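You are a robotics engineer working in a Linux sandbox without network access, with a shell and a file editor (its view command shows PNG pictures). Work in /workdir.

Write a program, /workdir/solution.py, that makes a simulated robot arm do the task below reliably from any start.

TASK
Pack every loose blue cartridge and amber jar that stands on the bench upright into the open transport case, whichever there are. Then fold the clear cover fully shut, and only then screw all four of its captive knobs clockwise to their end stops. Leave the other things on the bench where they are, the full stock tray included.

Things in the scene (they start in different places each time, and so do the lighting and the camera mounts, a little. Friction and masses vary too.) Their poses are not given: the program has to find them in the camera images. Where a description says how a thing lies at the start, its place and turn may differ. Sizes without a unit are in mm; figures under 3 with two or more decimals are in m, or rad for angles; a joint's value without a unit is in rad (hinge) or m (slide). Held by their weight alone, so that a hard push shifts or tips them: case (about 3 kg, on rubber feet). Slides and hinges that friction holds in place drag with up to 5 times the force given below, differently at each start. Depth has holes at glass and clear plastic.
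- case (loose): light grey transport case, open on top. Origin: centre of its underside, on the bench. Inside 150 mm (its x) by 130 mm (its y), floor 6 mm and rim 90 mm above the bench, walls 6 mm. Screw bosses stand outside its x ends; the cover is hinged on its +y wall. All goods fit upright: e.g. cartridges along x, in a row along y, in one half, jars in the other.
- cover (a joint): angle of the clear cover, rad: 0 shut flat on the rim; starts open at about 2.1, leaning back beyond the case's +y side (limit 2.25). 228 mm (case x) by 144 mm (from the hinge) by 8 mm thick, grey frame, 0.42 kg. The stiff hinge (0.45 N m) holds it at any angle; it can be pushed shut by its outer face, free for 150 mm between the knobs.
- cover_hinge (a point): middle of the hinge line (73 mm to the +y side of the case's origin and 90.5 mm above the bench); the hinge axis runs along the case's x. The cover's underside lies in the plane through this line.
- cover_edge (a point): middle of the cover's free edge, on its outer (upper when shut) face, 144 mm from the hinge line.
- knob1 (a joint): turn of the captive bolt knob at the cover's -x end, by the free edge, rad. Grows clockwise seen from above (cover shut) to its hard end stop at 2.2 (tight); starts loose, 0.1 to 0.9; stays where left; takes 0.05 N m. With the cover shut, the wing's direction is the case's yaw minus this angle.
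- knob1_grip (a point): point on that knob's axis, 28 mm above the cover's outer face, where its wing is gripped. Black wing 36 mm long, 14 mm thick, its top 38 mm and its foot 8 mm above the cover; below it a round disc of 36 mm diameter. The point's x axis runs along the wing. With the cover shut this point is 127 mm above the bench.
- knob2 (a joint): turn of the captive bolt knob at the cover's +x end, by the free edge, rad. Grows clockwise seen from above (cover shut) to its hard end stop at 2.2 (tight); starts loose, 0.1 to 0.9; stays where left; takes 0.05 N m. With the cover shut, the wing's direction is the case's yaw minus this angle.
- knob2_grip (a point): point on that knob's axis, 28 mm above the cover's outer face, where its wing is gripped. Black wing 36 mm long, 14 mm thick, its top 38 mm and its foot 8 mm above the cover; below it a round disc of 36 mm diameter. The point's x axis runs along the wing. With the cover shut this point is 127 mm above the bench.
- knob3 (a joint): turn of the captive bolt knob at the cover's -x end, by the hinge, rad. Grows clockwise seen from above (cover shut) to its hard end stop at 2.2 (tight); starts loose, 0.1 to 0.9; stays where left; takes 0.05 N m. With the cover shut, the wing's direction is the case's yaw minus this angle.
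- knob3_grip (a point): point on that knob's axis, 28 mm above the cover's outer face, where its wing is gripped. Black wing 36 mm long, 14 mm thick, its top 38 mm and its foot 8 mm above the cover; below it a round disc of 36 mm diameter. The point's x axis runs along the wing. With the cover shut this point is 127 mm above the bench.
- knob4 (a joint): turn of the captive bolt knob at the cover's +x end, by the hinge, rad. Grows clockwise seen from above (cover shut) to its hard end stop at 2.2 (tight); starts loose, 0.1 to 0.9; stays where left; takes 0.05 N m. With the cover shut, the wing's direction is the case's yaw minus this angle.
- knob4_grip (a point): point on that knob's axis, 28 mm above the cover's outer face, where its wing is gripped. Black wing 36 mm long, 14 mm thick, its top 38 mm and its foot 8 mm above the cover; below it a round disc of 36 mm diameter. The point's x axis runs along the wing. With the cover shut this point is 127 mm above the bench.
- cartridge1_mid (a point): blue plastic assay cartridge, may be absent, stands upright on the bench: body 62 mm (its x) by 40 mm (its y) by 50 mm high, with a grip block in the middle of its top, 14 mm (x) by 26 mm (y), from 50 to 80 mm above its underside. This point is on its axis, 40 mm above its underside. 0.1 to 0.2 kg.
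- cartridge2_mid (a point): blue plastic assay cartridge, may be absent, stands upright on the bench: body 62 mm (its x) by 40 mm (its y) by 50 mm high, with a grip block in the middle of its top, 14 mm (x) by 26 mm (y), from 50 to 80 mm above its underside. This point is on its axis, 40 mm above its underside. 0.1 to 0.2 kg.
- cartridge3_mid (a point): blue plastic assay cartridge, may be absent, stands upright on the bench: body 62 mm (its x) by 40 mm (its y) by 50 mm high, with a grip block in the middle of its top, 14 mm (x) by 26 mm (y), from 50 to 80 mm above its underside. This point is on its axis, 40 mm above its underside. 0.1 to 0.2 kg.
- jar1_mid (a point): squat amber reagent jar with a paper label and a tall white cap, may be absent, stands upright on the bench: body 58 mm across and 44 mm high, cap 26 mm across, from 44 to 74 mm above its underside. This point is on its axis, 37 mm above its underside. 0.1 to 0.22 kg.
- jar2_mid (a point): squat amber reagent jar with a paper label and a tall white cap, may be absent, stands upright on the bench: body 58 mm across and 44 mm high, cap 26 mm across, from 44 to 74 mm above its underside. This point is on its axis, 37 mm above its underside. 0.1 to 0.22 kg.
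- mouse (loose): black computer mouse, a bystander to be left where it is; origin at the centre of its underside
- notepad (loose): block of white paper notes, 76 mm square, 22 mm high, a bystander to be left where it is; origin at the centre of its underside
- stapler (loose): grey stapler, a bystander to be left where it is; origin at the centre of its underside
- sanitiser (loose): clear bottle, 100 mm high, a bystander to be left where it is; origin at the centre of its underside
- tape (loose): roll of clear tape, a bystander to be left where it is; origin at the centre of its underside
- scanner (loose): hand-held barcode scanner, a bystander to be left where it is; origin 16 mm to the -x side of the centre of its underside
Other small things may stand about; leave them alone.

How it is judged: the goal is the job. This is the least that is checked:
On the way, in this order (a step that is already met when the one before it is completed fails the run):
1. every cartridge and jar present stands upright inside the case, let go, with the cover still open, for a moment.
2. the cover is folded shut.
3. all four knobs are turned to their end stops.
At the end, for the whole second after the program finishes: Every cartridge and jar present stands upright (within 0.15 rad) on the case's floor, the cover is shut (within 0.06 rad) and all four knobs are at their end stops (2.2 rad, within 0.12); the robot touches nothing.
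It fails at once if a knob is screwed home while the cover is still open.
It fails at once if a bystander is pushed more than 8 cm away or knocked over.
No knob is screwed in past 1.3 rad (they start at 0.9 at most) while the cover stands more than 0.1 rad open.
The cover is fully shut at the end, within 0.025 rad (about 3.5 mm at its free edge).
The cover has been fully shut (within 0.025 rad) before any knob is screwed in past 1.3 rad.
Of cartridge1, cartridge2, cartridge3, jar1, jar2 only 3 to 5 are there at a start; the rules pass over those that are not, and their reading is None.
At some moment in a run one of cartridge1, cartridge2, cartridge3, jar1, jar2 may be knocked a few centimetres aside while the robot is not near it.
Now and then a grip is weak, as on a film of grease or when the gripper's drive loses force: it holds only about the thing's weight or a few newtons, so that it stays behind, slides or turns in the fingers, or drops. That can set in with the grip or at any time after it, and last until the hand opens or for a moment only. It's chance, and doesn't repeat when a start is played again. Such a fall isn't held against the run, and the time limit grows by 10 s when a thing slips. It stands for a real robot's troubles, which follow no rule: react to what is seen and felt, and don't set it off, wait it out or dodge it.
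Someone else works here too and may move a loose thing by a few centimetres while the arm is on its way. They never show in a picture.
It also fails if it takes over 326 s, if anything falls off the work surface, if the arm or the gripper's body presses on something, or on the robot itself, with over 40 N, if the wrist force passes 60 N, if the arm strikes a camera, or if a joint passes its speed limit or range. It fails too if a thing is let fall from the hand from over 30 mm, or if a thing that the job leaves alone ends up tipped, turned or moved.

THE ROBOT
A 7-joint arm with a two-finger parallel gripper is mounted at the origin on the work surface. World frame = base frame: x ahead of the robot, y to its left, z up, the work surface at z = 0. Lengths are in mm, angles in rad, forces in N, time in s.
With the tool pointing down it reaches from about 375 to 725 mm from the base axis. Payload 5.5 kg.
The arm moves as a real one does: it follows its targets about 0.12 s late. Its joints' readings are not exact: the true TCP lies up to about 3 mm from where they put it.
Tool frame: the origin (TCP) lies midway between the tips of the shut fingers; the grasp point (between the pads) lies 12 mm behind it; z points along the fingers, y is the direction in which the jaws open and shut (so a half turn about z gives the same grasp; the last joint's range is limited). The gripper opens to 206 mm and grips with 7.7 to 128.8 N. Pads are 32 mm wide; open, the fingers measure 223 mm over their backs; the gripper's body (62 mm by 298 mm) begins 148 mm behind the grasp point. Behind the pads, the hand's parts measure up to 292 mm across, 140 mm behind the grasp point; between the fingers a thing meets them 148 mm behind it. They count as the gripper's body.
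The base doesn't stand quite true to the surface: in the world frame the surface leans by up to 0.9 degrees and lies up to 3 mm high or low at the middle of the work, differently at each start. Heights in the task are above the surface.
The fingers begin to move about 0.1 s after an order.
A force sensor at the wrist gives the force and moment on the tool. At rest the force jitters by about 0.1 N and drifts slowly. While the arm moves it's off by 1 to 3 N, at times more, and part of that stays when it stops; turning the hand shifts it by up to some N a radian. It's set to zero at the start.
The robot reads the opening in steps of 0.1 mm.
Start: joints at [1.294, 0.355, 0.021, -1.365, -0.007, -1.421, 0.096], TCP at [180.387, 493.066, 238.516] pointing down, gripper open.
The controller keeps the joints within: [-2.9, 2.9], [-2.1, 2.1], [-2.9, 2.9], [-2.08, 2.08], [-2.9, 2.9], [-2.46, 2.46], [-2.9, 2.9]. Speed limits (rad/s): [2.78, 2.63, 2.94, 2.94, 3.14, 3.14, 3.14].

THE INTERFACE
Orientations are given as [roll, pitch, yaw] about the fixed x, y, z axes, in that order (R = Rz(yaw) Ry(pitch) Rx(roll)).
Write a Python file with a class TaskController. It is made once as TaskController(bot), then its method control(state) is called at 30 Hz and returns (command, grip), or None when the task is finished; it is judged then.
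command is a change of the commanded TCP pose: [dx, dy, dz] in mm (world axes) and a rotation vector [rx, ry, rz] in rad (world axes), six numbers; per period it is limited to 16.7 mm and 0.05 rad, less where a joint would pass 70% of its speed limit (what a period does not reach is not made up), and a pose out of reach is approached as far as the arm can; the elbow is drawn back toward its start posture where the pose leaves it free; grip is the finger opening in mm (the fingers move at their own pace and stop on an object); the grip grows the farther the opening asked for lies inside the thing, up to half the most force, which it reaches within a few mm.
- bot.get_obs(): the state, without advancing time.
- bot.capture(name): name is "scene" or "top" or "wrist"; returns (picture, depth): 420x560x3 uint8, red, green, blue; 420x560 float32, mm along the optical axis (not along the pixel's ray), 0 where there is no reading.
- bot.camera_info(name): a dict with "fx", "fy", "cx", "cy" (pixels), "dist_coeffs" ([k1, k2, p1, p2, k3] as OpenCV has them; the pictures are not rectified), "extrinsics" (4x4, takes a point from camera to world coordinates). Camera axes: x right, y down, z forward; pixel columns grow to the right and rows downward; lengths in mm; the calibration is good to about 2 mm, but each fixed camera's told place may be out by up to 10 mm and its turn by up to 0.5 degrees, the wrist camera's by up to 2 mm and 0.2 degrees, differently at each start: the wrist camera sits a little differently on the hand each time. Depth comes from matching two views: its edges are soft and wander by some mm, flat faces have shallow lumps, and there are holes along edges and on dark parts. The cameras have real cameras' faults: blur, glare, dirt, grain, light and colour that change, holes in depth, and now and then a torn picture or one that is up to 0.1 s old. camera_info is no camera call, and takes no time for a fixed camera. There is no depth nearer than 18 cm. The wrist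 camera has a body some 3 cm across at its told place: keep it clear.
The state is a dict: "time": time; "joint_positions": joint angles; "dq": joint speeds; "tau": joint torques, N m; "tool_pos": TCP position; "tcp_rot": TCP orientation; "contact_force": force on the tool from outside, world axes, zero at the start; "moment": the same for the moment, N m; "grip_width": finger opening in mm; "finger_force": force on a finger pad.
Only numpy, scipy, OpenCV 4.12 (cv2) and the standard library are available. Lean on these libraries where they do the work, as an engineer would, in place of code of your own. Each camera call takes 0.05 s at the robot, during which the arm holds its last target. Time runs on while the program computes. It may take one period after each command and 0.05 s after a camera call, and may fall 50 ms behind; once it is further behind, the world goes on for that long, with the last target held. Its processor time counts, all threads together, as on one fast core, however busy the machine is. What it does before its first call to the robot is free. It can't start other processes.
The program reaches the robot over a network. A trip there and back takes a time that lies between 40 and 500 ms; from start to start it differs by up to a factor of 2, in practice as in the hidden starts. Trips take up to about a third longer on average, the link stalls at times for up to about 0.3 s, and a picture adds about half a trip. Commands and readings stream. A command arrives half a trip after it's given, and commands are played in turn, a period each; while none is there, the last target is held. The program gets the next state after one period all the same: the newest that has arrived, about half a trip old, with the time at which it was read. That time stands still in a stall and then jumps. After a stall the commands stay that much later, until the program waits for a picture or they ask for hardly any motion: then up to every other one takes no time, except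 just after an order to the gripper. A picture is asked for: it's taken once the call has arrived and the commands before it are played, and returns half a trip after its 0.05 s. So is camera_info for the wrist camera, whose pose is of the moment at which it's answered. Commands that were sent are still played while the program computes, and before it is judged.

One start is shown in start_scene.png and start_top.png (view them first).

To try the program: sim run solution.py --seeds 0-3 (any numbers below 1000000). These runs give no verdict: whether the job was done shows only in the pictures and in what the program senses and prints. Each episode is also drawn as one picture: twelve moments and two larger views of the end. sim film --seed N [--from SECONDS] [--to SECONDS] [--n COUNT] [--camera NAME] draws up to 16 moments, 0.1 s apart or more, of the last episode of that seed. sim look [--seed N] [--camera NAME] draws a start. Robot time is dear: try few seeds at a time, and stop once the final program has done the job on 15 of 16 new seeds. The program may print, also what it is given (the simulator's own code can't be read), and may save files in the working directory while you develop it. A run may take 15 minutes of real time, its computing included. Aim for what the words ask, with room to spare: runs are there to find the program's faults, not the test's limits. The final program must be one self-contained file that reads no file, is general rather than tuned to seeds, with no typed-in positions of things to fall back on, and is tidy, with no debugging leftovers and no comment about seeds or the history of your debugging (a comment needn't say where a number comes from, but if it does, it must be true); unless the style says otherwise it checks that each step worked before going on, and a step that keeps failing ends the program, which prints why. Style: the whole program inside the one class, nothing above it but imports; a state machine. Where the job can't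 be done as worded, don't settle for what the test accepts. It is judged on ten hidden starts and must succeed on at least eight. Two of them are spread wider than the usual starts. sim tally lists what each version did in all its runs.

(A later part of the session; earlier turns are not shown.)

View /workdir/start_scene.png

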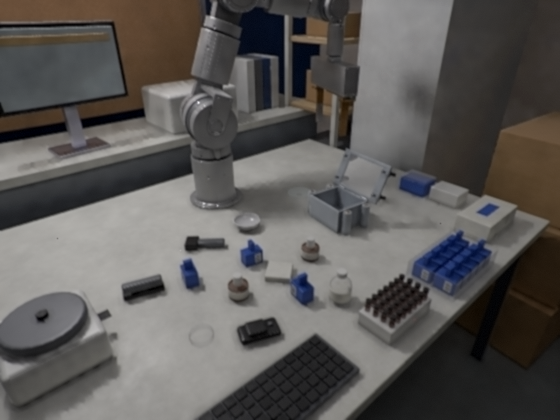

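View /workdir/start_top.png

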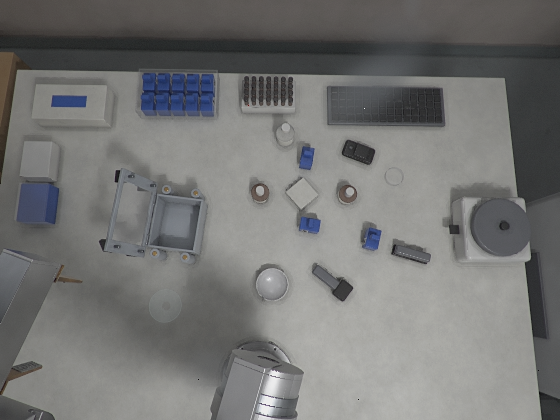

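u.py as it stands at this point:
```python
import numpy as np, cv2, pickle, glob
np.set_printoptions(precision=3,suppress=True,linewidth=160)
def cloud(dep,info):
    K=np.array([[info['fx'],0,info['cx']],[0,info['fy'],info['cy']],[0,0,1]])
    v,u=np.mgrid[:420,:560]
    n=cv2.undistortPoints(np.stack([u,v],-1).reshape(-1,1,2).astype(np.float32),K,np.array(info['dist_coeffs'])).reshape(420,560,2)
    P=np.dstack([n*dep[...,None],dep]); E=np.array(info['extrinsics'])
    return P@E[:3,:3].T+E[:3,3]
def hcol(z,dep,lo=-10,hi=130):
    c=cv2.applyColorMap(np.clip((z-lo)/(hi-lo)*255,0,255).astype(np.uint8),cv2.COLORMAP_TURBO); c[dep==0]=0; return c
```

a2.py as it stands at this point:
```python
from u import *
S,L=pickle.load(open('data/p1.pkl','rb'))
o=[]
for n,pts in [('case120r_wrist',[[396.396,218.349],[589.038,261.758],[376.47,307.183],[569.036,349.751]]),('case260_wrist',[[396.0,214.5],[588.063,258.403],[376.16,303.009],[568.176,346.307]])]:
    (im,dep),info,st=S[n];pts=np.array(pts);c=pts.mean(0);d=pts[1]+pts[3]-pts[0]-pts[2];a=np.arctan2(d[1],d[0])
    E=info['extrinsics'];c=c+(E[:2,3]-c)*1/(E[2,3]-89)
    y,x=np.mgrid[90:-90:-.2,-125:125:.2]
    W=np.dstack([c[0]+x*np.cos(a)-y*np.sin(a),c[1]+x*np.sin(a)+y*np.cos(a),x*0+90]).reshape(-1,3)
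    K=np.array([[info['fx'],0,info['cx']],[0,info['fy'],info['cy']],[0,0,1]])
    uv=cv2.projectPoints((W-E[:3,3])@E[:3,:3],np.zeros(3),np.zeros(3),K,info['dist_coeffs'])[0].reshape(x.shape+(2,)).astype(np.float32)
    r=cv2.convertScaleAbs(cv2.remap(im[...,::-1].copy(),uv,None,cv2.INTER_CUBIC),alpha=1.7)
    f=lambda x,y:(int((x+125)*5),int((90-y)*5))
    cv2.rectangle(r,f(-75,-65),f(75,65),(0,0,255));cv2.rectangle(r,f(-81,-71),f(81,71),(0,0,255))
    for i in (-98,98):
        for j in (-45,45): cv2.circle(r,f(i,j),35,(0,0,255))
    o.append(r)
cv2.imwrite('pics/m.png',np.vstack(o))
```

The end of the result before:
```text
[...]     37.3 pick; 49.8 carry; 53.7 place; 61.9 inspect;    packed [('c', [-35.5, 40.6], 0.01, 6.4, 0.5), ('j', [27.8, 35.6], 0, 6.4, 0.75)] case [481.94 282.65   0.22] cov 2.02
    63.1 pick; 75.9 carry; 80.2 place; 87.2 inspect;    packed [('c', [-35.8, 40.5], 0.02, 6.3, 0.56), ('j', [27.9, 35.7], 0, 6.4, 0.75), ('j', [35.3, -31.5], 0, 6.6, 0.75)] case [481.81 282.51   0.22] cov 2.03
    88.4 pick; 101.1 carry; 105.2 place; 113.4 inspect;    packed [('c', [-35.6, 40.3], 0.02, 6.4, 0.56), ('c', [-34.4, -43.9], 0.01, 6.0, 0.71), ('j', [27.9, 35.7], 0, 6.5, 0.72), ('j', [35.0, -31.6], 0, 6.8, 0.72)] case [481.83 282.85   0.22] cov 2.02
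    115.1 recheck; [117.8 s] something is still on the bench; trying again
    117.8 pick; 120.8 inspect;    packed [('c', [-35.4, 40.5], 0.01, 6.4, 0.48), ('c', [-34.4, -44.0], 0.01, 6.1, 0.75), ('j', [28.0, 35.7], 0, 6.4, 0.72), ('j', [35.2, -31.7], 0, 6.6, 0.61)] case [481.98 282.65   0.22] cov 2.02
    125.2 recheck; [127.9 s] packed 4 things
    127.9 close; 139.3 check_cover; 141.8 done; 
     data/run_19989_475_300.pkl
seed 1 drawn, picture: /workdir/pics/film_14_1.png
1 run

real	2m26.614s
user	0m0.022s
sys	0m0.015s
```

View /workdir/pics/film_14_1.png

```bash
cd /workdir; cat > lg.py <<'E'
from u import *
import sys
L,S=pickle.load(open(sys.argv[1],'rb')); a,b,k=float(sys.argv[2]),float(sys.argv[3]),int(sys.argv[4])
np.set_printoptions(precision=1,suppress=True,linewidth=200,floatmode='fixed')
for s,st,p,y,g,tcp,c in [l for l in L if a<=l[1]['time']<=b][::k]:
    R=np.array([[np.cos(c[2]),-np.sin(c[2])],[np.sin(c[2]),np.cos(c[2])]]); f=lambda v:np.r_[v[:2]@R,v[2]]
    print(f"{st['time']:.2f} {s:6.6}",'cmd',f(p-[c[0],c[1],0]),'err',f(tcp-p),'F',f(st['contact_force']),f"Mz {st['moment'][2]:.2f} yaw {y-c[2]:.3f} {(st['tcp_rot'][2]-y+np.pi)%(2*np.pi)-np.pi:.3f} w {st['grip_width']:.1f} ff {st['finger_force']:.0f}")
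E
cat > sh.py <<'E'
from u import *
import sys
L,S=pickle.load(open(sys.argv[1],'rb')); a,b=float(sys.argv[2]),float(sys.argv[3])
o=[]
for s in S:
    if a<=s['t']<=b:
        im,dep=s['cap']; i=cv2.convertScaleAbs(im[...,::-1],alpha=150/np.median(im[:280])); cv2.putText(i,f"{s['t']:.1f} {s['state']}",(5,20),0,.6,(0,0,255),2)
        o.append(np.hstack([i,hcol(cloud(dep,s['info'])[...,2],dep,-10,150)])[:310])
if len(o)%2: o.append(o[0]*0)
m=np.vstack([np.hstack(o[i:i+2]) for i in range(0,len(o),2)]) if len(o)>2 else cv2.resize(np.vstack(o),None,fx=1.7,fy=1.7)
cv2.imwrite('pics/m.png',m)
E
f=data/run_19989*; python3 lg.py $f 44 62.5 6; python3 lg.py $f 131 140 6; python3 sh.py $f 139 150
```

View /workdir/pics/m.png

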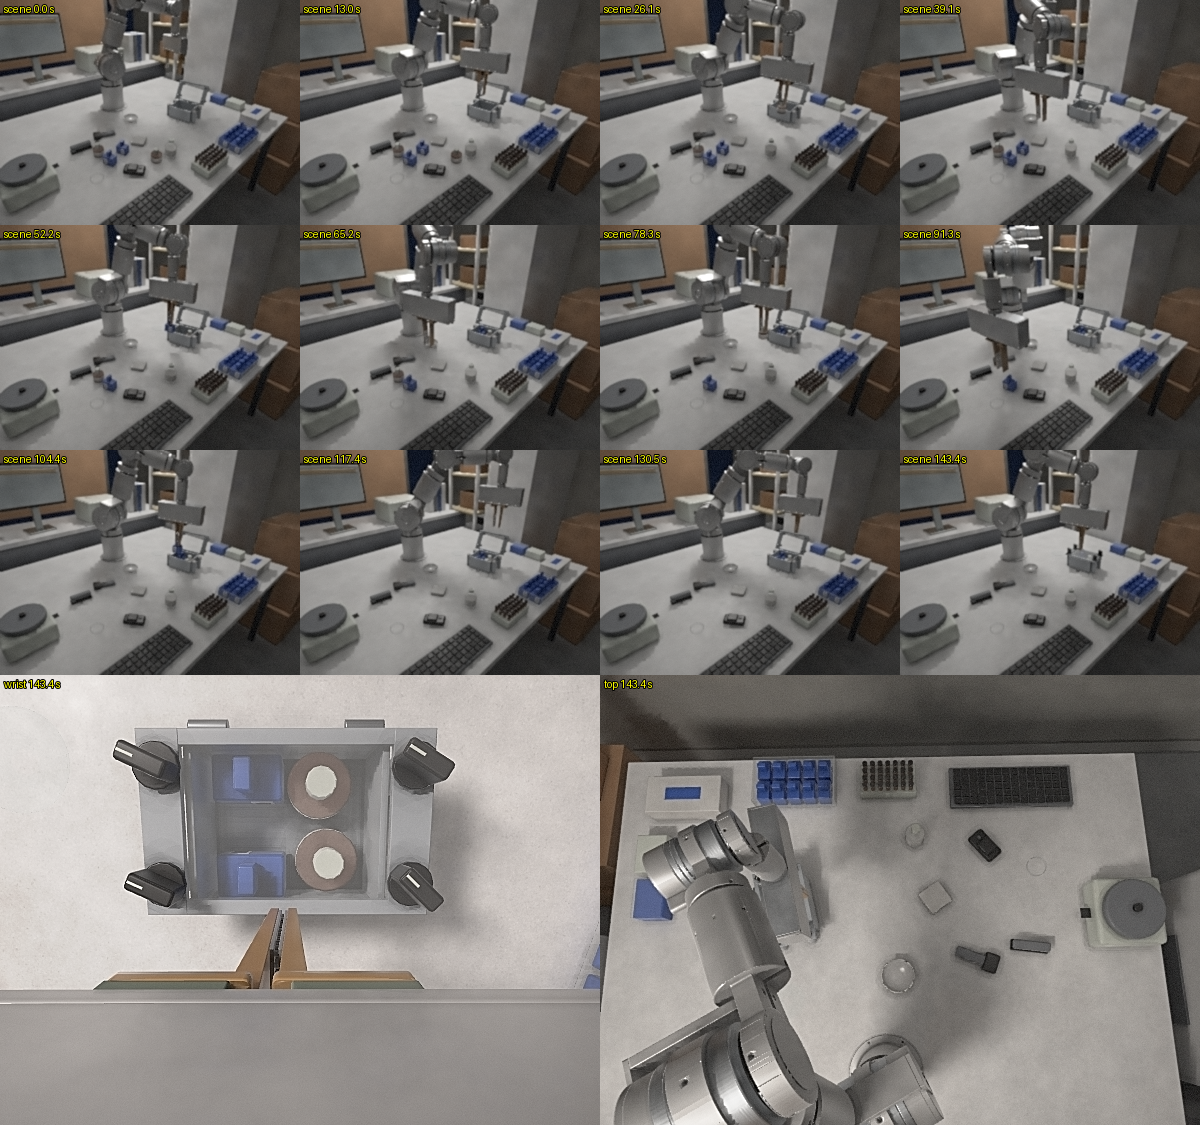

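```text
44.01 pick   cmd [ -83.2 -563.0  120.0] err [ 0.2 -1.3  2.3] F [1.6 1.1 0.1] Mz -0.02 yaw 1.737 -0.003 w 32.0 ff 0
44.21 pick   cmd [ -83.2 -563.0  119.2] err [ 0.2 -1.3  3.1] F [1.7 1.3 0.2] Mz -0.03 yaw 1.737 -0.002 w 32.0 ff 0
44.41 pick   cmd [ -83.2 -563.0  110.8] err [0.7 1.0 8.9] F [1.3 1.6 0.5] Mz -0.03 yaw 1.737 0.002 w 32.0 ff 0
44.61 pick   cmd [ -83.2 -563.0  100.8] err [1.4 2.4 8.7] F [ 1.7  1.7 -0.1] Mz -0.02 yaw 1.737 0.004 w 32.0 ff 0
44.81 pick   cmd [ -83.2 -563.0   90.8] err [1.3 2.7 7.3] F [ 2.7  1.6 -0.2] Mz -0.03 yaw 1.737 0.005 w 32.0 ff 0
45.01 pick   cmd [ -83.2 -563.0   80.8] err [-0.2  0.3  7.9] F [ 1.7  1.3 -0.5] Mz -0.02 yaw 1.737 0.004 w 32.0 ff 0
45.21 pick   cmd [ -83.2 -563.0   72.4] err [-0.8 -0.7  6.4] F [1.4 1.7 0.1] Mz -0.02 yaw 1.737 0.004 w 32.0 ff 0
45.41 pick   cmd [ -83.2 -563.0   62.4] err [-1.1 -0.8  7.6] F [1.9 1.8 0.5] Mz -0.03 yaw 1.737 0.002 w 32.0 ff 0
45.61 pick   cmd [ -83.2 -563.0   55.2] err [-0.7 -0.9  5.2] F [1.7 0.9 0.4] Mz -0.03 yaw 1.737 0.002 w 32.0 ff 0
45.81 pick   cmd [ -83.2 -563.0   55.0] err [-0.6  0.9 -2.1] F [ 1.4  1.4 -0.7] Mz -0.03 yaw 1.737 0.003 w 32.0 ff 0
46.01 pick   cmd [ -83.2 -563.0   55.0] err [-0.2  1.1 -2.3] F [1.4 1.4 0.0] Mz -0.01 yaw 1.737 0.003 w 32.0 ff 0
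46.21 pick   cmd [ -83.2 -563.0   55.0] err [-0.3  1.1 -2.3] F [ 1.2  1.3 -0.1] Mz -0.01 yaw 1.737 0.002 w 32.0 ff 0
46.41 pick   cmd [ -83.2 -563.0   55.0] err [-0.3  1.1 -2.3] F [1.2 1.6 0.0] Mz -0.02 yaw 1.737 0.002 w 32.0 ff 0
46.61 pick   cmd [ -83.2 -563.0   55.0] err [-0.1  1.0 -2.1] F [0.9 1.5 0.2] Mz -0.02 yaw 1.737 0.001 w 32.0 ff 0
46.81 pick   cmd [ -83.2 -563.0   55.0] err [ 2.1 -0.7  0.3] F [ 1.8  1.3 -0.0] Mz -0.03 yaw 1.737 0.001 w 32.0 ff 0
47.01 pick   cmd [ -83.2 -563.0   55.0] err [ 1.7 -0.8  2.4] F [1.3 1.5 0.3] Mz -0.03 yaw 1.737 0.000 w 32.0 ff 0
47.21 pick   cmd [ -83.2 -563.0   55.0] err [ 1.5 -0.9  2.6] F [1.4 1.5 0.0] Mz -0.03 yaw 1.737 -0.000 w 32.0 ff 0
47.41 pick   cmd [ -83.2 -563.0   55.0] err [-0.1  0.0  1.7] F [1.6 1.0 0.3] Mz -0.02 yaw 1.737 0.000 w 32.0 ff 0
47.61 pick   cmd [ -83.2 -563.0   55.0] err [-2.7  0.7  0.5] F [ 1.4  1.1 -0.1] Mz -0.02 yaw 1.737 -0.001 w 32.0 ff 0
47.81 pick   cmd [ -83.2 -563.0   55.0] err [-3.1  0.8 -1.2] F [1.8 1.5 0.5] Mz -0.02 yaw 1.737 -0.001 w 32.0 ff 0
48.01 pick   cmd [ -83.2 -563.0   55.0] err [-2.8  0.7 -3.1] F [1.8 1.6 0.1] Mz -0.02 yaw 1.737 -0.001 w 32.0 ff 0
48.21 pick   cmd [ -83.2 -563.0   55.0] err [ 0.4 -1.7 -1.1] F [ 2.5  1.3 -0.0] Mz -0.02 yaw 1.737 -0.002 w 32.0 ff 0
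48.41 pick   cmd [ -83.2 -563.0   55.0] err [ 1.1 -2.2 -0.7] F [1.8 1.4 0.2] Mz -0.02 yaw 1.737 -0.003 w 32.0 ff 0
48.61 pick   cmd [ -83.2 -563.0   55.0] err [ 1.6 -1.9 -0.4] F [ 1.3  1.4 -0.2] Mz -0.01 yaw 1.737 -0.002 w 19.8 ff 0
48.81 pick   cmd [ -83.2 -563.0   55.6] err [ 3.2 -1.1  0.7] F [ 1.7  1.2 -0.9] Mz -0.02 yaw 1.737 0.000 w 13.8 ff 64
49.01 pick   cmd [ -83.2 -563.0   74.9] err [  3.2   0.2 -18.0] F [ 2.8  0.3 -1.7] Mz -0.02 yaw 1.737 0.002 w 13.8 ff 64
49.21 pick   cmd [ -83.2 -563.0  104.7] err [ -0.6   4.7 -30.4] F [ 1.0  1.9 -2.4] Mz -0.02 yaw 1.737 0.004 w 13.8 ff 64
49.41 pick   cmd [ -83.2 -563.0  134.6] err [  4.5   3.4 -26.8] F [ 1.7  1.4 -1.5] Mz -0.02 yaw 1.737 0.007 w 13.8 ff 64
49.61 pick   cmd [ -83.2 -563.0  163.9] err [  4.8   4.9 -26.7] F [ 0.6  1.8 -1.4] Mz -0.02 yaw 1.737 0.009 w 13.8 ff 64
49.81 pick   cmd [ -83.2 -563.0  174.3] err [ 5.3  4.4 -8.1] F [1.6 1.5 0.2] Mz -0.04 yaw 1.737 0.009 w 13.8 ff 64
50.01 carry  cmd [ -82.6 -555.5  174.3] err [ 4.5 -5.8  2.6] F [ 1.3  1.7 -1.4] Mz -0.02 yaw 1.735 0.008 w 13.8 ff 64
50.21 carry  cmd [ -79.6 -519.4  174.3] err [ -2.5 -35.8   0.9] F [ 0.7 -0.9 -1.5] Mz -0.01 yaw 1.724 0.007 w 13.8 ff 64
50.41 carry  cmd [ -76.1 -475.9  174.3] err [ -5.1 -42.8   0.1] F [ 1.2  0.8 -0.7] Mz -0.01 yaw 1.712 0.012 w 13.8 ff 64
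50.61 carry  cmd [ -72.5 -432.4  174.3] err [ -4.4 -41.3   0.9] F [ 2.8  1.1 -0.5] Mz -0.01 yaw 1.699 0.016 w 13.8 ff 64
50.81 carry  cmd [ -68.9 -388.9  174.3] err [ -4.3 -41.5   0.9] F [ 1.8  1.5 -1.5] Mz -0.02 yaw 1.687 0.016 w 13.8 ff 64
51.01 carry  cmd [ -65.3 -345.4  174.3] err [ -4.3 -41.8   1.0] F [ 1.1  1.4 -0.7] Mz -0.01 yaw 1.674 0.016 w 13.8 ff 64
51.21 carry  cmd [ -61.7 -301.9  174.3] err [ -4.6 -42.7   1.1] F [ 1.5  1.8 -1.9] Mz -0.01 yaw 1.661 0.015 w 13.8 ff 64
51.41 carry  cmd [ -58.1 -258.3  174.3] err [ -5.6 -45.3   1.3] F [ 2.3  1.2 -0.9] Mz -0.03 yaw 1.649 0.011 w 13.8 ff 64
51.61 carry  cmd [ -54.5 -214.8  174.3] err [ -5.3 -45.5   1.3] F [ 1.6  1.6 -1.1] Mz -0.01 yaw 1.636 0.010 w 13.8 ff 64
51.81 carry  cmd [ -50.9 -171.3  174.3] err [ -4.9 -45.0   1.2] F [ 1.5  1.6 -1.4] Mz -0.02 yaw 1.623 0.009 w 13.8 ff 64
52.01 carry  cmd [ -47.4 -127.8  174.3] err [ -5.3 -44.2   0.9] F [ 1.1  0.6 -0.8] Mz -0.01 yaw 1.611 0.009 w 13.8 ff 64
52.21 carry  cmd [-43.8 -84.3 174.3] err [ -4.8 -43.9   2.2] F [ 1.2  0.5 -1.4] Mz -0.02 yaw 1.598 0.009 w 13.8 ff 64
52.41 carry  cmd [-40.2 -40.8 174.3] err [ -3.2 -43.8   2.7] F [ 1.7  1.9 -1.0] Mz -0.01 yaw 1.586 0.009 w 13.8 ff 64
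52.61 carry  cmd [-37.0  -1.6 174.3] err [ -2.7 -39.7   2.6] F [ 1.0  0.1 -1.2] Mz -0.02 yaw 1.574 0.008 w 13.8 ff 64
52.81 carry  cmd [-36.0   9.9 174.3] err [ -0.0 -12.0   2.7] F [ 1.8  2.4 -0.9] Mz -0.03 yaw 1.571 0.004 w 13.8 ff 64
53.01 carry  cmd [-36.0  10.0 174.3] err [1.4 1.6 1.8] F [ 1.3  1.8 -1.1] Mz -0.02 yaw 1.571 0.006 w 13.8 ff 64
53.21 carry  cmd [-36.0  10.0 174.3] err [ 2.1 -0.9  1.2] F [ 1.4  1.2 -1.4] Mz -0.01 yaw 1.571 0.001 w 13.8 ff 64
53.41 carry  cmd [-36.0  10.0 174.3] err [ 2.9 -1.1  1.4] F [ 1.1  0.9 -1.1] Mz -0.02 yaw 1.571 0.001 w 13.8 ff 64
53.61 carry  cmd [-36.0  10.0 174.3] err [2.3 0.2 1.1] F [ 1.1  1.4 -1.2] Mz -0.01 yaw 1.571 0.002 w 13.8 ff 64
53.98 place  cmd [-35.6  13.1 172.1] err [ 2.3 -2.9  1.1] F [ 1.0  1.2 -1.1] Mz -0.00 yaw 1.571 0.002 w 13.8 ff 64
54.18 place  cmd [-35.9  31.7 172.1] err [  2.3 -17.9   1.1] F [ 1.6 -0.7 -1.6] Mz -0.02 yaw 1.571 0.001 w 13.8 ff 64
54.38 place  cmd [-36.0  35.1 172.1] err [ 2.2 -2.4  1.2] F [ 1.8  1.9 -0.9] Mz -0.02 yaw 1.571 0.000 w 13.8 ff 64
54.58 place  cmd [-36.0  35.1 172.1] err [1.8 2.9 0.9] F [ 1.1  0.9 -1.3] Mz -0.02 yaw 1.571 0.004 w 13.8 ff 64
54.78 place  cmd [-36.0  35.1 172.1] err [2.0 1.8 1.0] F [ 1.4  1.1 -1.3] Mz -0.02 yaw 1.571 0.003 w 13.8 ff 64
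54.98 place  cmd [-36.0  35.1 172.1] err [ 2.3 -1.7  1.3] F [ 1.5  1.4 -1.6] Mz 0.00 yaw 1.571 -0.000 w 13.8 ff 64
55.18 place  cmd [-36.0  35.1 172.1] err [-0.3 -2.2  0.1] F [ 0.7  1.4 -1.6] Mz -0.02 yaw 1.571 0.001 w 13.8 ff 64
55.38 place  cmd [-36.0  35.1 172.1] err [-0.9  0.2 -0.7] F [ 1.3  1.4 -1.3] Mz -0.03 yaw 1.571 0.001 w 13.8 ff 64
55.58 place  cmd [-36.0  35.1 172.1] err [-1.0  0.4 -0.6] F [ 1.5  1.3 -1.3] Mz -0.02 yaw 1.571 0.000 w 13.8 ff 64
55.78 place  cmd [-36.0  35.1 172.1] err [-0.5  0.1 -0.0] F [ 1.2  0.9 -1.3] Mz -0.00 yaw 1.571 -0.000 w 13.8 ff 64
55.98 place  cmd [-36.0  35.1 172.1] err [2.1 1.2 1.4] F [ 1.3  1.3 -1.1] Mz -0.02 yaw 1.571 -0.000 w 13.8 ff 64
56.18 place  cmd [-36.0  35.1 172.1] err [1.8 1.0 0.2] F [ 1.2  1.5 -1.4] Mz -0.02 yaw 1.571 -0.000 w 13.8 ff 64
56.38 place  cmd [-36.0  35.1 172.1] err [1.4 0.8 0.1] F [ 1.2  1.5 -1.2] Mz -0.01 yaw 1.571 -0.000 w 13.8 ff 64
56.58 place  cmd [-36.0  35.1 172.1] err [-0.0 -0.0  0.2] F [ 1.6  1.1 -1.5] Mz -0.02 yaw 1.571 -0.000 w 13.8 ff 64
56.78 place  cmd [-36.0  35.1 172.1] err [-0.7 -0.4  0.3] F [ 1.5  1.1 -1.6] Mz -0.03 yaw 1.571 0.000 w 13.8 ff 64
56.98 place  cmd [-36.0  35.1 168.0] err [-1.1 -0.6  3.8] F [ 1.2  1.2 -1.2] Mz -0.01 yaw 1.571 0.000 w 13.8 ff 64
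57.18 place  cmd [-36.0  35.1 160.0] err [-2.9 -1.5  7.4] F [ 1.1  1.7 -1.1] Mz -0.01 yaw 1.571 0.000 w 13.8 ff 64
57.38 place  cmd [-36.0  35.1 152.0] err [-1.4 -0.7  6.5] F [ 1.1  1.1 -0.7] Mz -0.02 yaw 1.571 0.000 w 13.8 ff 64
57.58 place  cmd [-36.0  35.1 144.0] err [0.6 0.4 6.8] F [ 1.2  1.5 -1.2] Mz -0.01 yaw 1.571 0.000 w 13.8 ff 64
57.78 place  cmd [-36.0  35.1 136.3] err [0.7 0.4 6.6] F [ 1.8  1.3 -1.1] Mz -0.03 yaw 1.571 0.000 w 13.8 ff 64
57.98 place  cmd [-36.0  35.1 127.3] err [0.4 0.2 7.7] F [ 0.8  1.4 -0.9] Mz -0.01 yaw 1.571 0.000 w 13.8 ff 64
58.18 place  cmd [-36.0  35.1 118.3] err [0.3 0.2 7.9] F [ 0.7  1.2 -1.4] Mz -0.01 yaw 1.571 0.000 w 13.8 ff 64
58.38 place  cmd [-36.0  35.1 109.3] err [0.0 0.0 7.8] F [ 1.6  1.2 -1.0] Mz -0.02 yaw 1.571 0.000 w 13.8 ff 64
58.58 place  cmd [-36.0  35.1 100.3] err [0.1 0.0 7.9] F [ 1.8  0.6 -1.2] Mz -0.00 yaw 1.571 0.000 w 13.8 ff 64
58.78 place  cmd [-36.0  35.6  92.7] err [ 0.1 -0.5  6.5] F [ 1.6  1.3 -1.3] Mz -0.02 yaw 1.571 0.000 w 13.8 ff 64
58.98 place  cmd [-36.0  37.2  84.7] err [-0.1 -1.7  6.8] F [ 1.0  1.2 -1.7] Mz -0.01 yaw 1.571 0.000 w 13.8 ff 64
59.18 place  cmd [-36.0  38.7  76.7] err [ 0.2 -1.3  7.0] F [ 1.6  1.1 -1.0] Mz -0.01 yaw 1.571 0.002 w 13.8 ff 64
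59.38 place  cmd [-36.0  40.3  68.7] err [-0.1 -1.5  6.8] F [ 0.9  1.2 -0.9] Mz -0.01 yaw 1.571 0.001 w 13.8 ff 64
59.58 place  cmd [-36.0  41.1  64.0] err [-0.1 -0.9  3.6] F [ 1.8  1.6 -1.4] Mz -0.01 yaw 1.571 0.000 w 13.8 ff 64
59.78 place  cmd [-36.0  41.1  62.0] err [-0.5 -0.2  0.8] F [ 1.0  1.4 -1.7] Mz -0.01 yaw 1.571 0.000 w 13.8 ff 64
59.98 place  cmd [-36.0  41.1  60.0] err [0.6 0.1 1.7] F [ 1.3  0.9 -1.4] Mz -0.01 yaw 1.571 -0.001 w 13.8 ff 64
60.18 place  cmd [-36.0  41.1  61.3] err [ 0.4  0.1 -0.4] F [-5.2  2.0 31.1] Mz 0.01 yaw 1.571 -0.001 w 13.8 ff 64
60.38 place  cmd [-36.0  41.1  61.3] err [ 0.2  0.1 -0.5] F [ 1.2  1.0 -0.3] Mz -0.02 yaw 1.571 -0.002 w 25.1 ff 0
60.58 place  cmd [-36.0  41.1  61.3] err [ 0.1 -0.1 -0.6] F [ 0.9  0.9 -0.1] Mz -0.01 yaw 1.571 -0.001 w 26.0 ff 0
60.78 place  cmd [-36.0  41.1  71.5] err [ -0.2  -0.2 -11.1] F [ 1.1  1.0 -0.1] Mz -0.01 yaw 1.571 -0.000 w 26.0 ff 0
60.98 place  cmd [-36.0  41.1  89.0] err [ -3.9  -2.1 -23.2] F [ 0.4  1.2 -1.5] Mz -0.01 yaw 1.571 -0.000 w 26.0 ff 0
61.18 place  cmd [-36.0  41.1  96.4] err [ 0.6  0.4 -7.6] F [1.3 2.0 0.8] Mz -0.01 yaw 1.571 -0.000 w 26.0 ff 0
61.38 place  cmd [-36.0  41.1 109.2] err [  1.0   0.7 -11.9] F [ 1.2  1.1 -0.6] Mz -0.01 yaw 1.571 0.000 w 26.0 ff 0
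61.58 place  cmd [-36.0  41.1 147.6] err [ -4.6  -0.9 -40.2] F [ 1.1  0.4 -2.4] Mz -0.03 yaw 1.571 0.001 w 26.0 ff 0
61.78 place  cmd [-36.0  41.1 171.0] err [ -1.7   2.1 -23.3] F [2.3 0.6 1.6] Mz -0.02 yaw 1.571 0.002 w 26.0 ff 0
61.98 inspec cmd [-35.8  40.4 172.1] err [1.3 3.7 0.1] F [1.8 1.4 1.8] Mz -0.02 yaw 1.571 0.002 w 26.0 ff 0
62.18 inspec cmd [-29.8  22.1 172.1] err [-5.1 19.4  0.5] F [ 1.3  1.8 -0.2] Mz -0.02 yaw 1.571 -0.000 w 29.7 ff 0
62.38 inspec cmd [-15.4 -21.8 172.1] err [-14.4  45.9  -0.6] F [ 1.0  2.8 -0.5] Mz -0.02 yaw 1.571 0.010 w 30.0 ff 0
131.01 close  cmd [  0.0 169.9 195.3] err [-0.9  6.0 -4.7] F [1.2 1.3 0.0] Mz -0.01 yaw 1.571 0.002 w 0.4 ff 0
131.21 close  cmd [ -0.0 162.0 199.8] err [-0.1 12.2 -6.2] F [ 1.6  2.3 -0.3] Mz -0.03 yaw 1.571 0.005 w 0.4 ff 0
131.41 close  cmd [  0.0 153.1 204.1] err [-0.2  9.9 -4.0] F [ 1.6  1.6 -0.1] Mz -0.03 yaw 1.571 0.002 w 0.4 ff 0
131.61 close  cmd [  0.0 143.9 207.8] err [-0.1 10.7 -3.4] F [ 2.1  8.6 -5.3] Mz -0.03 yaw 1.571 0.001 w 0.4 ff 3
131.81 close  cmd [  0.0 134.5 211.0] err [-0.1 11.5 -2.8] F [ 1.5  9.4 -1.0] Mz -0.04 yaw 1.571 0.001 w 0.4 ff 4
132.01 close  cmd [ -0.0 124.8 213.5] err [-0.0 12.1 -1.9] F [ 0.6 10.2  2.9] Mz -0.06 yaw 1.571 0.002 w 0.4 ff 5
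132.21 close  cmd [ -0.0 114.9 215.5] err [-0.1 12.2 -0.9] F [ 1.9 11.5  7.5] Mz -0.04 yaw 1.571 0.002 w 0.4 ff 5
132.41 close  cmd [  0.0 105.0 216.9] err [-0.3 11.5  0.3] F [ 6.3 11.2  9.6] Mz 0.00 yaw 1.571 0.002 w 0.4 ff 5
132.61 close  cmd [ -0.0  95.1 217.6] err [-1.1  9.8  0.9] F [6.6 9.2 6.5] Mz 0.02 yaw 1.571 0.001 w 0.4 ff 4
132.81 close  cmd [  0.0  86.2 217.7] err [-1.4  8.8  1.3] F [6.4 9.5 6.0] Mz -0.00 yaw 1.571 0.001 w 0.4 ff 4
133.01 close  cmd [  0.0  77.3 217.2] err [-1.4  8.9  1.9] F [6.1 9.3 5.9] Mz 0.02 yaw 1.571 0.001 w 0.4 ff 4
133.21 close  cmd [  0.0  68.5 216.1] err [-1.5  8.8  2.5] F [6.4 8.1 6.6] Mz 0.02 yaw 1.571 0.001 w 0.4 ff 4
133.41 close  cmd [ -0.0  59.8 214.3] err [-1.5  8.5  3.1] F [5.9 8.3 6.4] Mz 0.02 yaw 1.571 0.001 w 0.4 ff 4
133.61 close  cmd [  0.0  51.2 212.0] err [-1.5  8.2  3.6] F [6.0 7.4 6.4] Mz 0.02 yaw 1.571 0.001 w 0.4 ff 4
133.81 close  cmd [ -0.0  42.8 209.1] err [-1.5  7.9  4.2] F [5.7 6.8 6.4] Mz 0.02 yaw 1.571 0.001 w 0.4 ff 4
134.01 close  cmd [  0.0  34.6 205.5] err [-1.6  7.6  4.7] F [6.1 6.6 6.6] Mz 0.02 yaw 1.571 0.001 w 0.4 ff 4
134.21 close  cmd [  0.0  26.7 201.4] err [-1.6  7.2  5.3] F [5.5 6.4 6.8] Mz 0.05 yaw 1.571 0.001 w 0.4 ff 4
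134.41 close  cmd [  0.0  19.1 196.8] err [-1.6  6.9  5.8] F [5.7 6.0 5.8] Mz 0.04 yaw 1.571 0.001 w 0.4 ff 4
134.61 close  cmd [  0.0  11.8 191.7] err [-1.6  6.5  6.3] F [5.7 5.6 6.0] Mz 0.03 yaw 1.571 0.001 w 0.4 ff 3
134.81 close  cmd [  0.0   4.9 186.0] err [-1.6  6.1  6.7] F [6.0 5.2 5.7] Mz 0.03 yaw 1.571 0.000 w 0.4 ff 3
135.01 close  cmd [ -0.0  -1.6 179.9] err [-1.6  5.6  7.2] F [5.6 5.1 5.3] Mz 0.02 yaw 1.571 0.000 w 0.4 ff 3
135.21 close  cmd [  0.0  -7.6 173.4] err [-1.6  5.2  7.6] F [5.5 4.6 5.0] Mz 0.05 yaw 1.571 0.000 w 0.4 ff 3
135.41 close  cmd [  0.0 -13.1 166.4] err [-1.6  5.0  8.4] F [5.4 5.8 4.7] Mz 0.03 yaw 1.571 0.000 w 0.4 ff 3
135.61 close  cmd [  0.0 -18.2 159.1] err [-1.5  4.9  9.7] F [5.2 6.4 3.9] Mz 0.01 yaw 1.571 0.001 w 0.4 ff 3
135.81 close  cmd [ -0.0 -22.7 151.4] err [-1.4  5.0 11.3] F [3.9 7.7 2.3] Mz -0.01 yaw 1.571 0.001 w 0.4 ff 3
136.01 close  cmd [ -0.0 -26.7 143.4] err [-1.4  4.8 12.7] F [2.5 7.9 3.4] Mz -0.03 yaw 1.571 0.001 w 0.4 ff 3
136.21 close  cmd [  0.0 -30.1 135.2] err [-1.3  4.0 12.9] F [2.7 7.2 3.7] Mz -0.03 yaw 1.571 0.001 w 0.4 ff 3
136.41 close  cmd [ -0.0 -33.0 126.8] err [-1.3  3.2 13.1] F [2.6 6.7 4.5] Mz -0.02 yaw 1.571 0.000 w 0.4 ff 3
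136.61 close  cmd [  0.0 -34.9 119.4] err [-1.2  2.0 11.6] F [0.1 5.0 5.4] Mz -0.04 yaw 1.571 0.000 w 0.4 ff 3
136.81 close  cmd [ -0.0 -36.1 113.9] err [-1.2  0.5  7.2] F [1.1 3.3 5.1] Mz -0.02 yaw 1.571 -0.000 w 0.4 ff 3
137.01 close  cmd [ -0.0 -36.8 109.9] err [-1.2 -0.1  5.4] F [1.0 2.6 5.4] Mz -0.03 yaw 1.571 -0.000 w 0.4 ff 3
137.21 close  cmd [ -0.0 -37.2 106.9] err [-1.2 -0.3  4.4] F [0.9 2.9 5.6] Mz -0.03 yaw 1.571 -0.000 w 0.4 ff 3
137.41 close  cmd [ -0.0 -37.5 104.7] err [-1.2 -0.5  3.7] F [0.8 2.6 6.1] Mz -0.04 yaw 1.571 -0.000 w 0.4 ff 3
137.61 close  cmd [ -0.0 -37.6 103.0] err [-1.2 -0.6  3.1] F [0.4 2.8 5.8] Mz -0.04 yaw 1.571 -0.000 w 0.4 ff 3
137.81 close  cmd [ -0.0 -37.8 101.5] err [-1.2 -0.6  3.0] F [0.4 2.7 5.6] Mz -0.03 yaw 1.571 -0.000 w 0.4 ff 3
138.01 close  cmd [  0.0 -37.9 100.0] err [-1.2 -0.7  3.0] F [0.4 2.6 5.5] Mz -0.04 yaw 1.571 -0.000 w 0.4 ff 3
138.21 close  cmd [  0.0 -38.0  98.4] err [-1.2 -0.7  3.0] F [0.5 2.9 5.7] Mz -0.04 yaw 1.571 -0.000 w 0.4 ff 3
138.41 close  cmd [ -0.0 -38.1  96.9] err [-1.2 -0.7  3.0] F [0.4 3.0 5.8] Mz -0.03 yaw 1.571 -0.001 w 0.4 ff 3
138.61 close  cmd [ -0.0 -38.1  95.7] err [-1.2 -0.8  2.9] F [-2.7  4.3 24.7] Mz 0.01 yaw 1.571 -0.000 w 0.4 ff 12
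138.81 close  cmd [ -0.0 -38.1 109.6] err [ -1.1  -0.8 -11.1] F [-5.8  4.8 31.4] Mz 0.03 yaw 1.571 -0.001 w 0.4 ff 16
139.01 close  cmd [ -0.0 -38.1 133.6] err [ -5.4  -2.9 -29.1] F [ 0.3  1.0 -1.7] Mz -0.02 yaw 1.571 -0.002 w 0.4 ff 0
139.21 close  cmd [ -0.0 -38.1 153.9] err [ -0.4  -1.7 -19.8] F [ 2.2  0.9 -0.2] Mz -0.00 yaw 1.571 -0.005 w 0.4 ff 0
139.41 check_ cmd [ -0.0 -38.8 156.5] err [ 1.2  1.4 -1.1] F [1.0 1.3 2.3] Mz -0.02 yaw 1.571 -0.001 w 0.4 ff 0
139.61 check_ cmd [ -0.0 -50.5 173.4] err [ -0.9  11.4 -16.4] F [ 1.7  2.4 -0.4] Mz -0.02 yaw 1.571 -0.002 w 0.4 ff 0
139.81 check_ cmd [ -0.0 -66.3 196.1] err [ -3.1  14.8 -23.5] F [ 1.8  2.5 -1.6] Mz -0.01 yaw 1.571 0.001 w 0.4 ff 0
```

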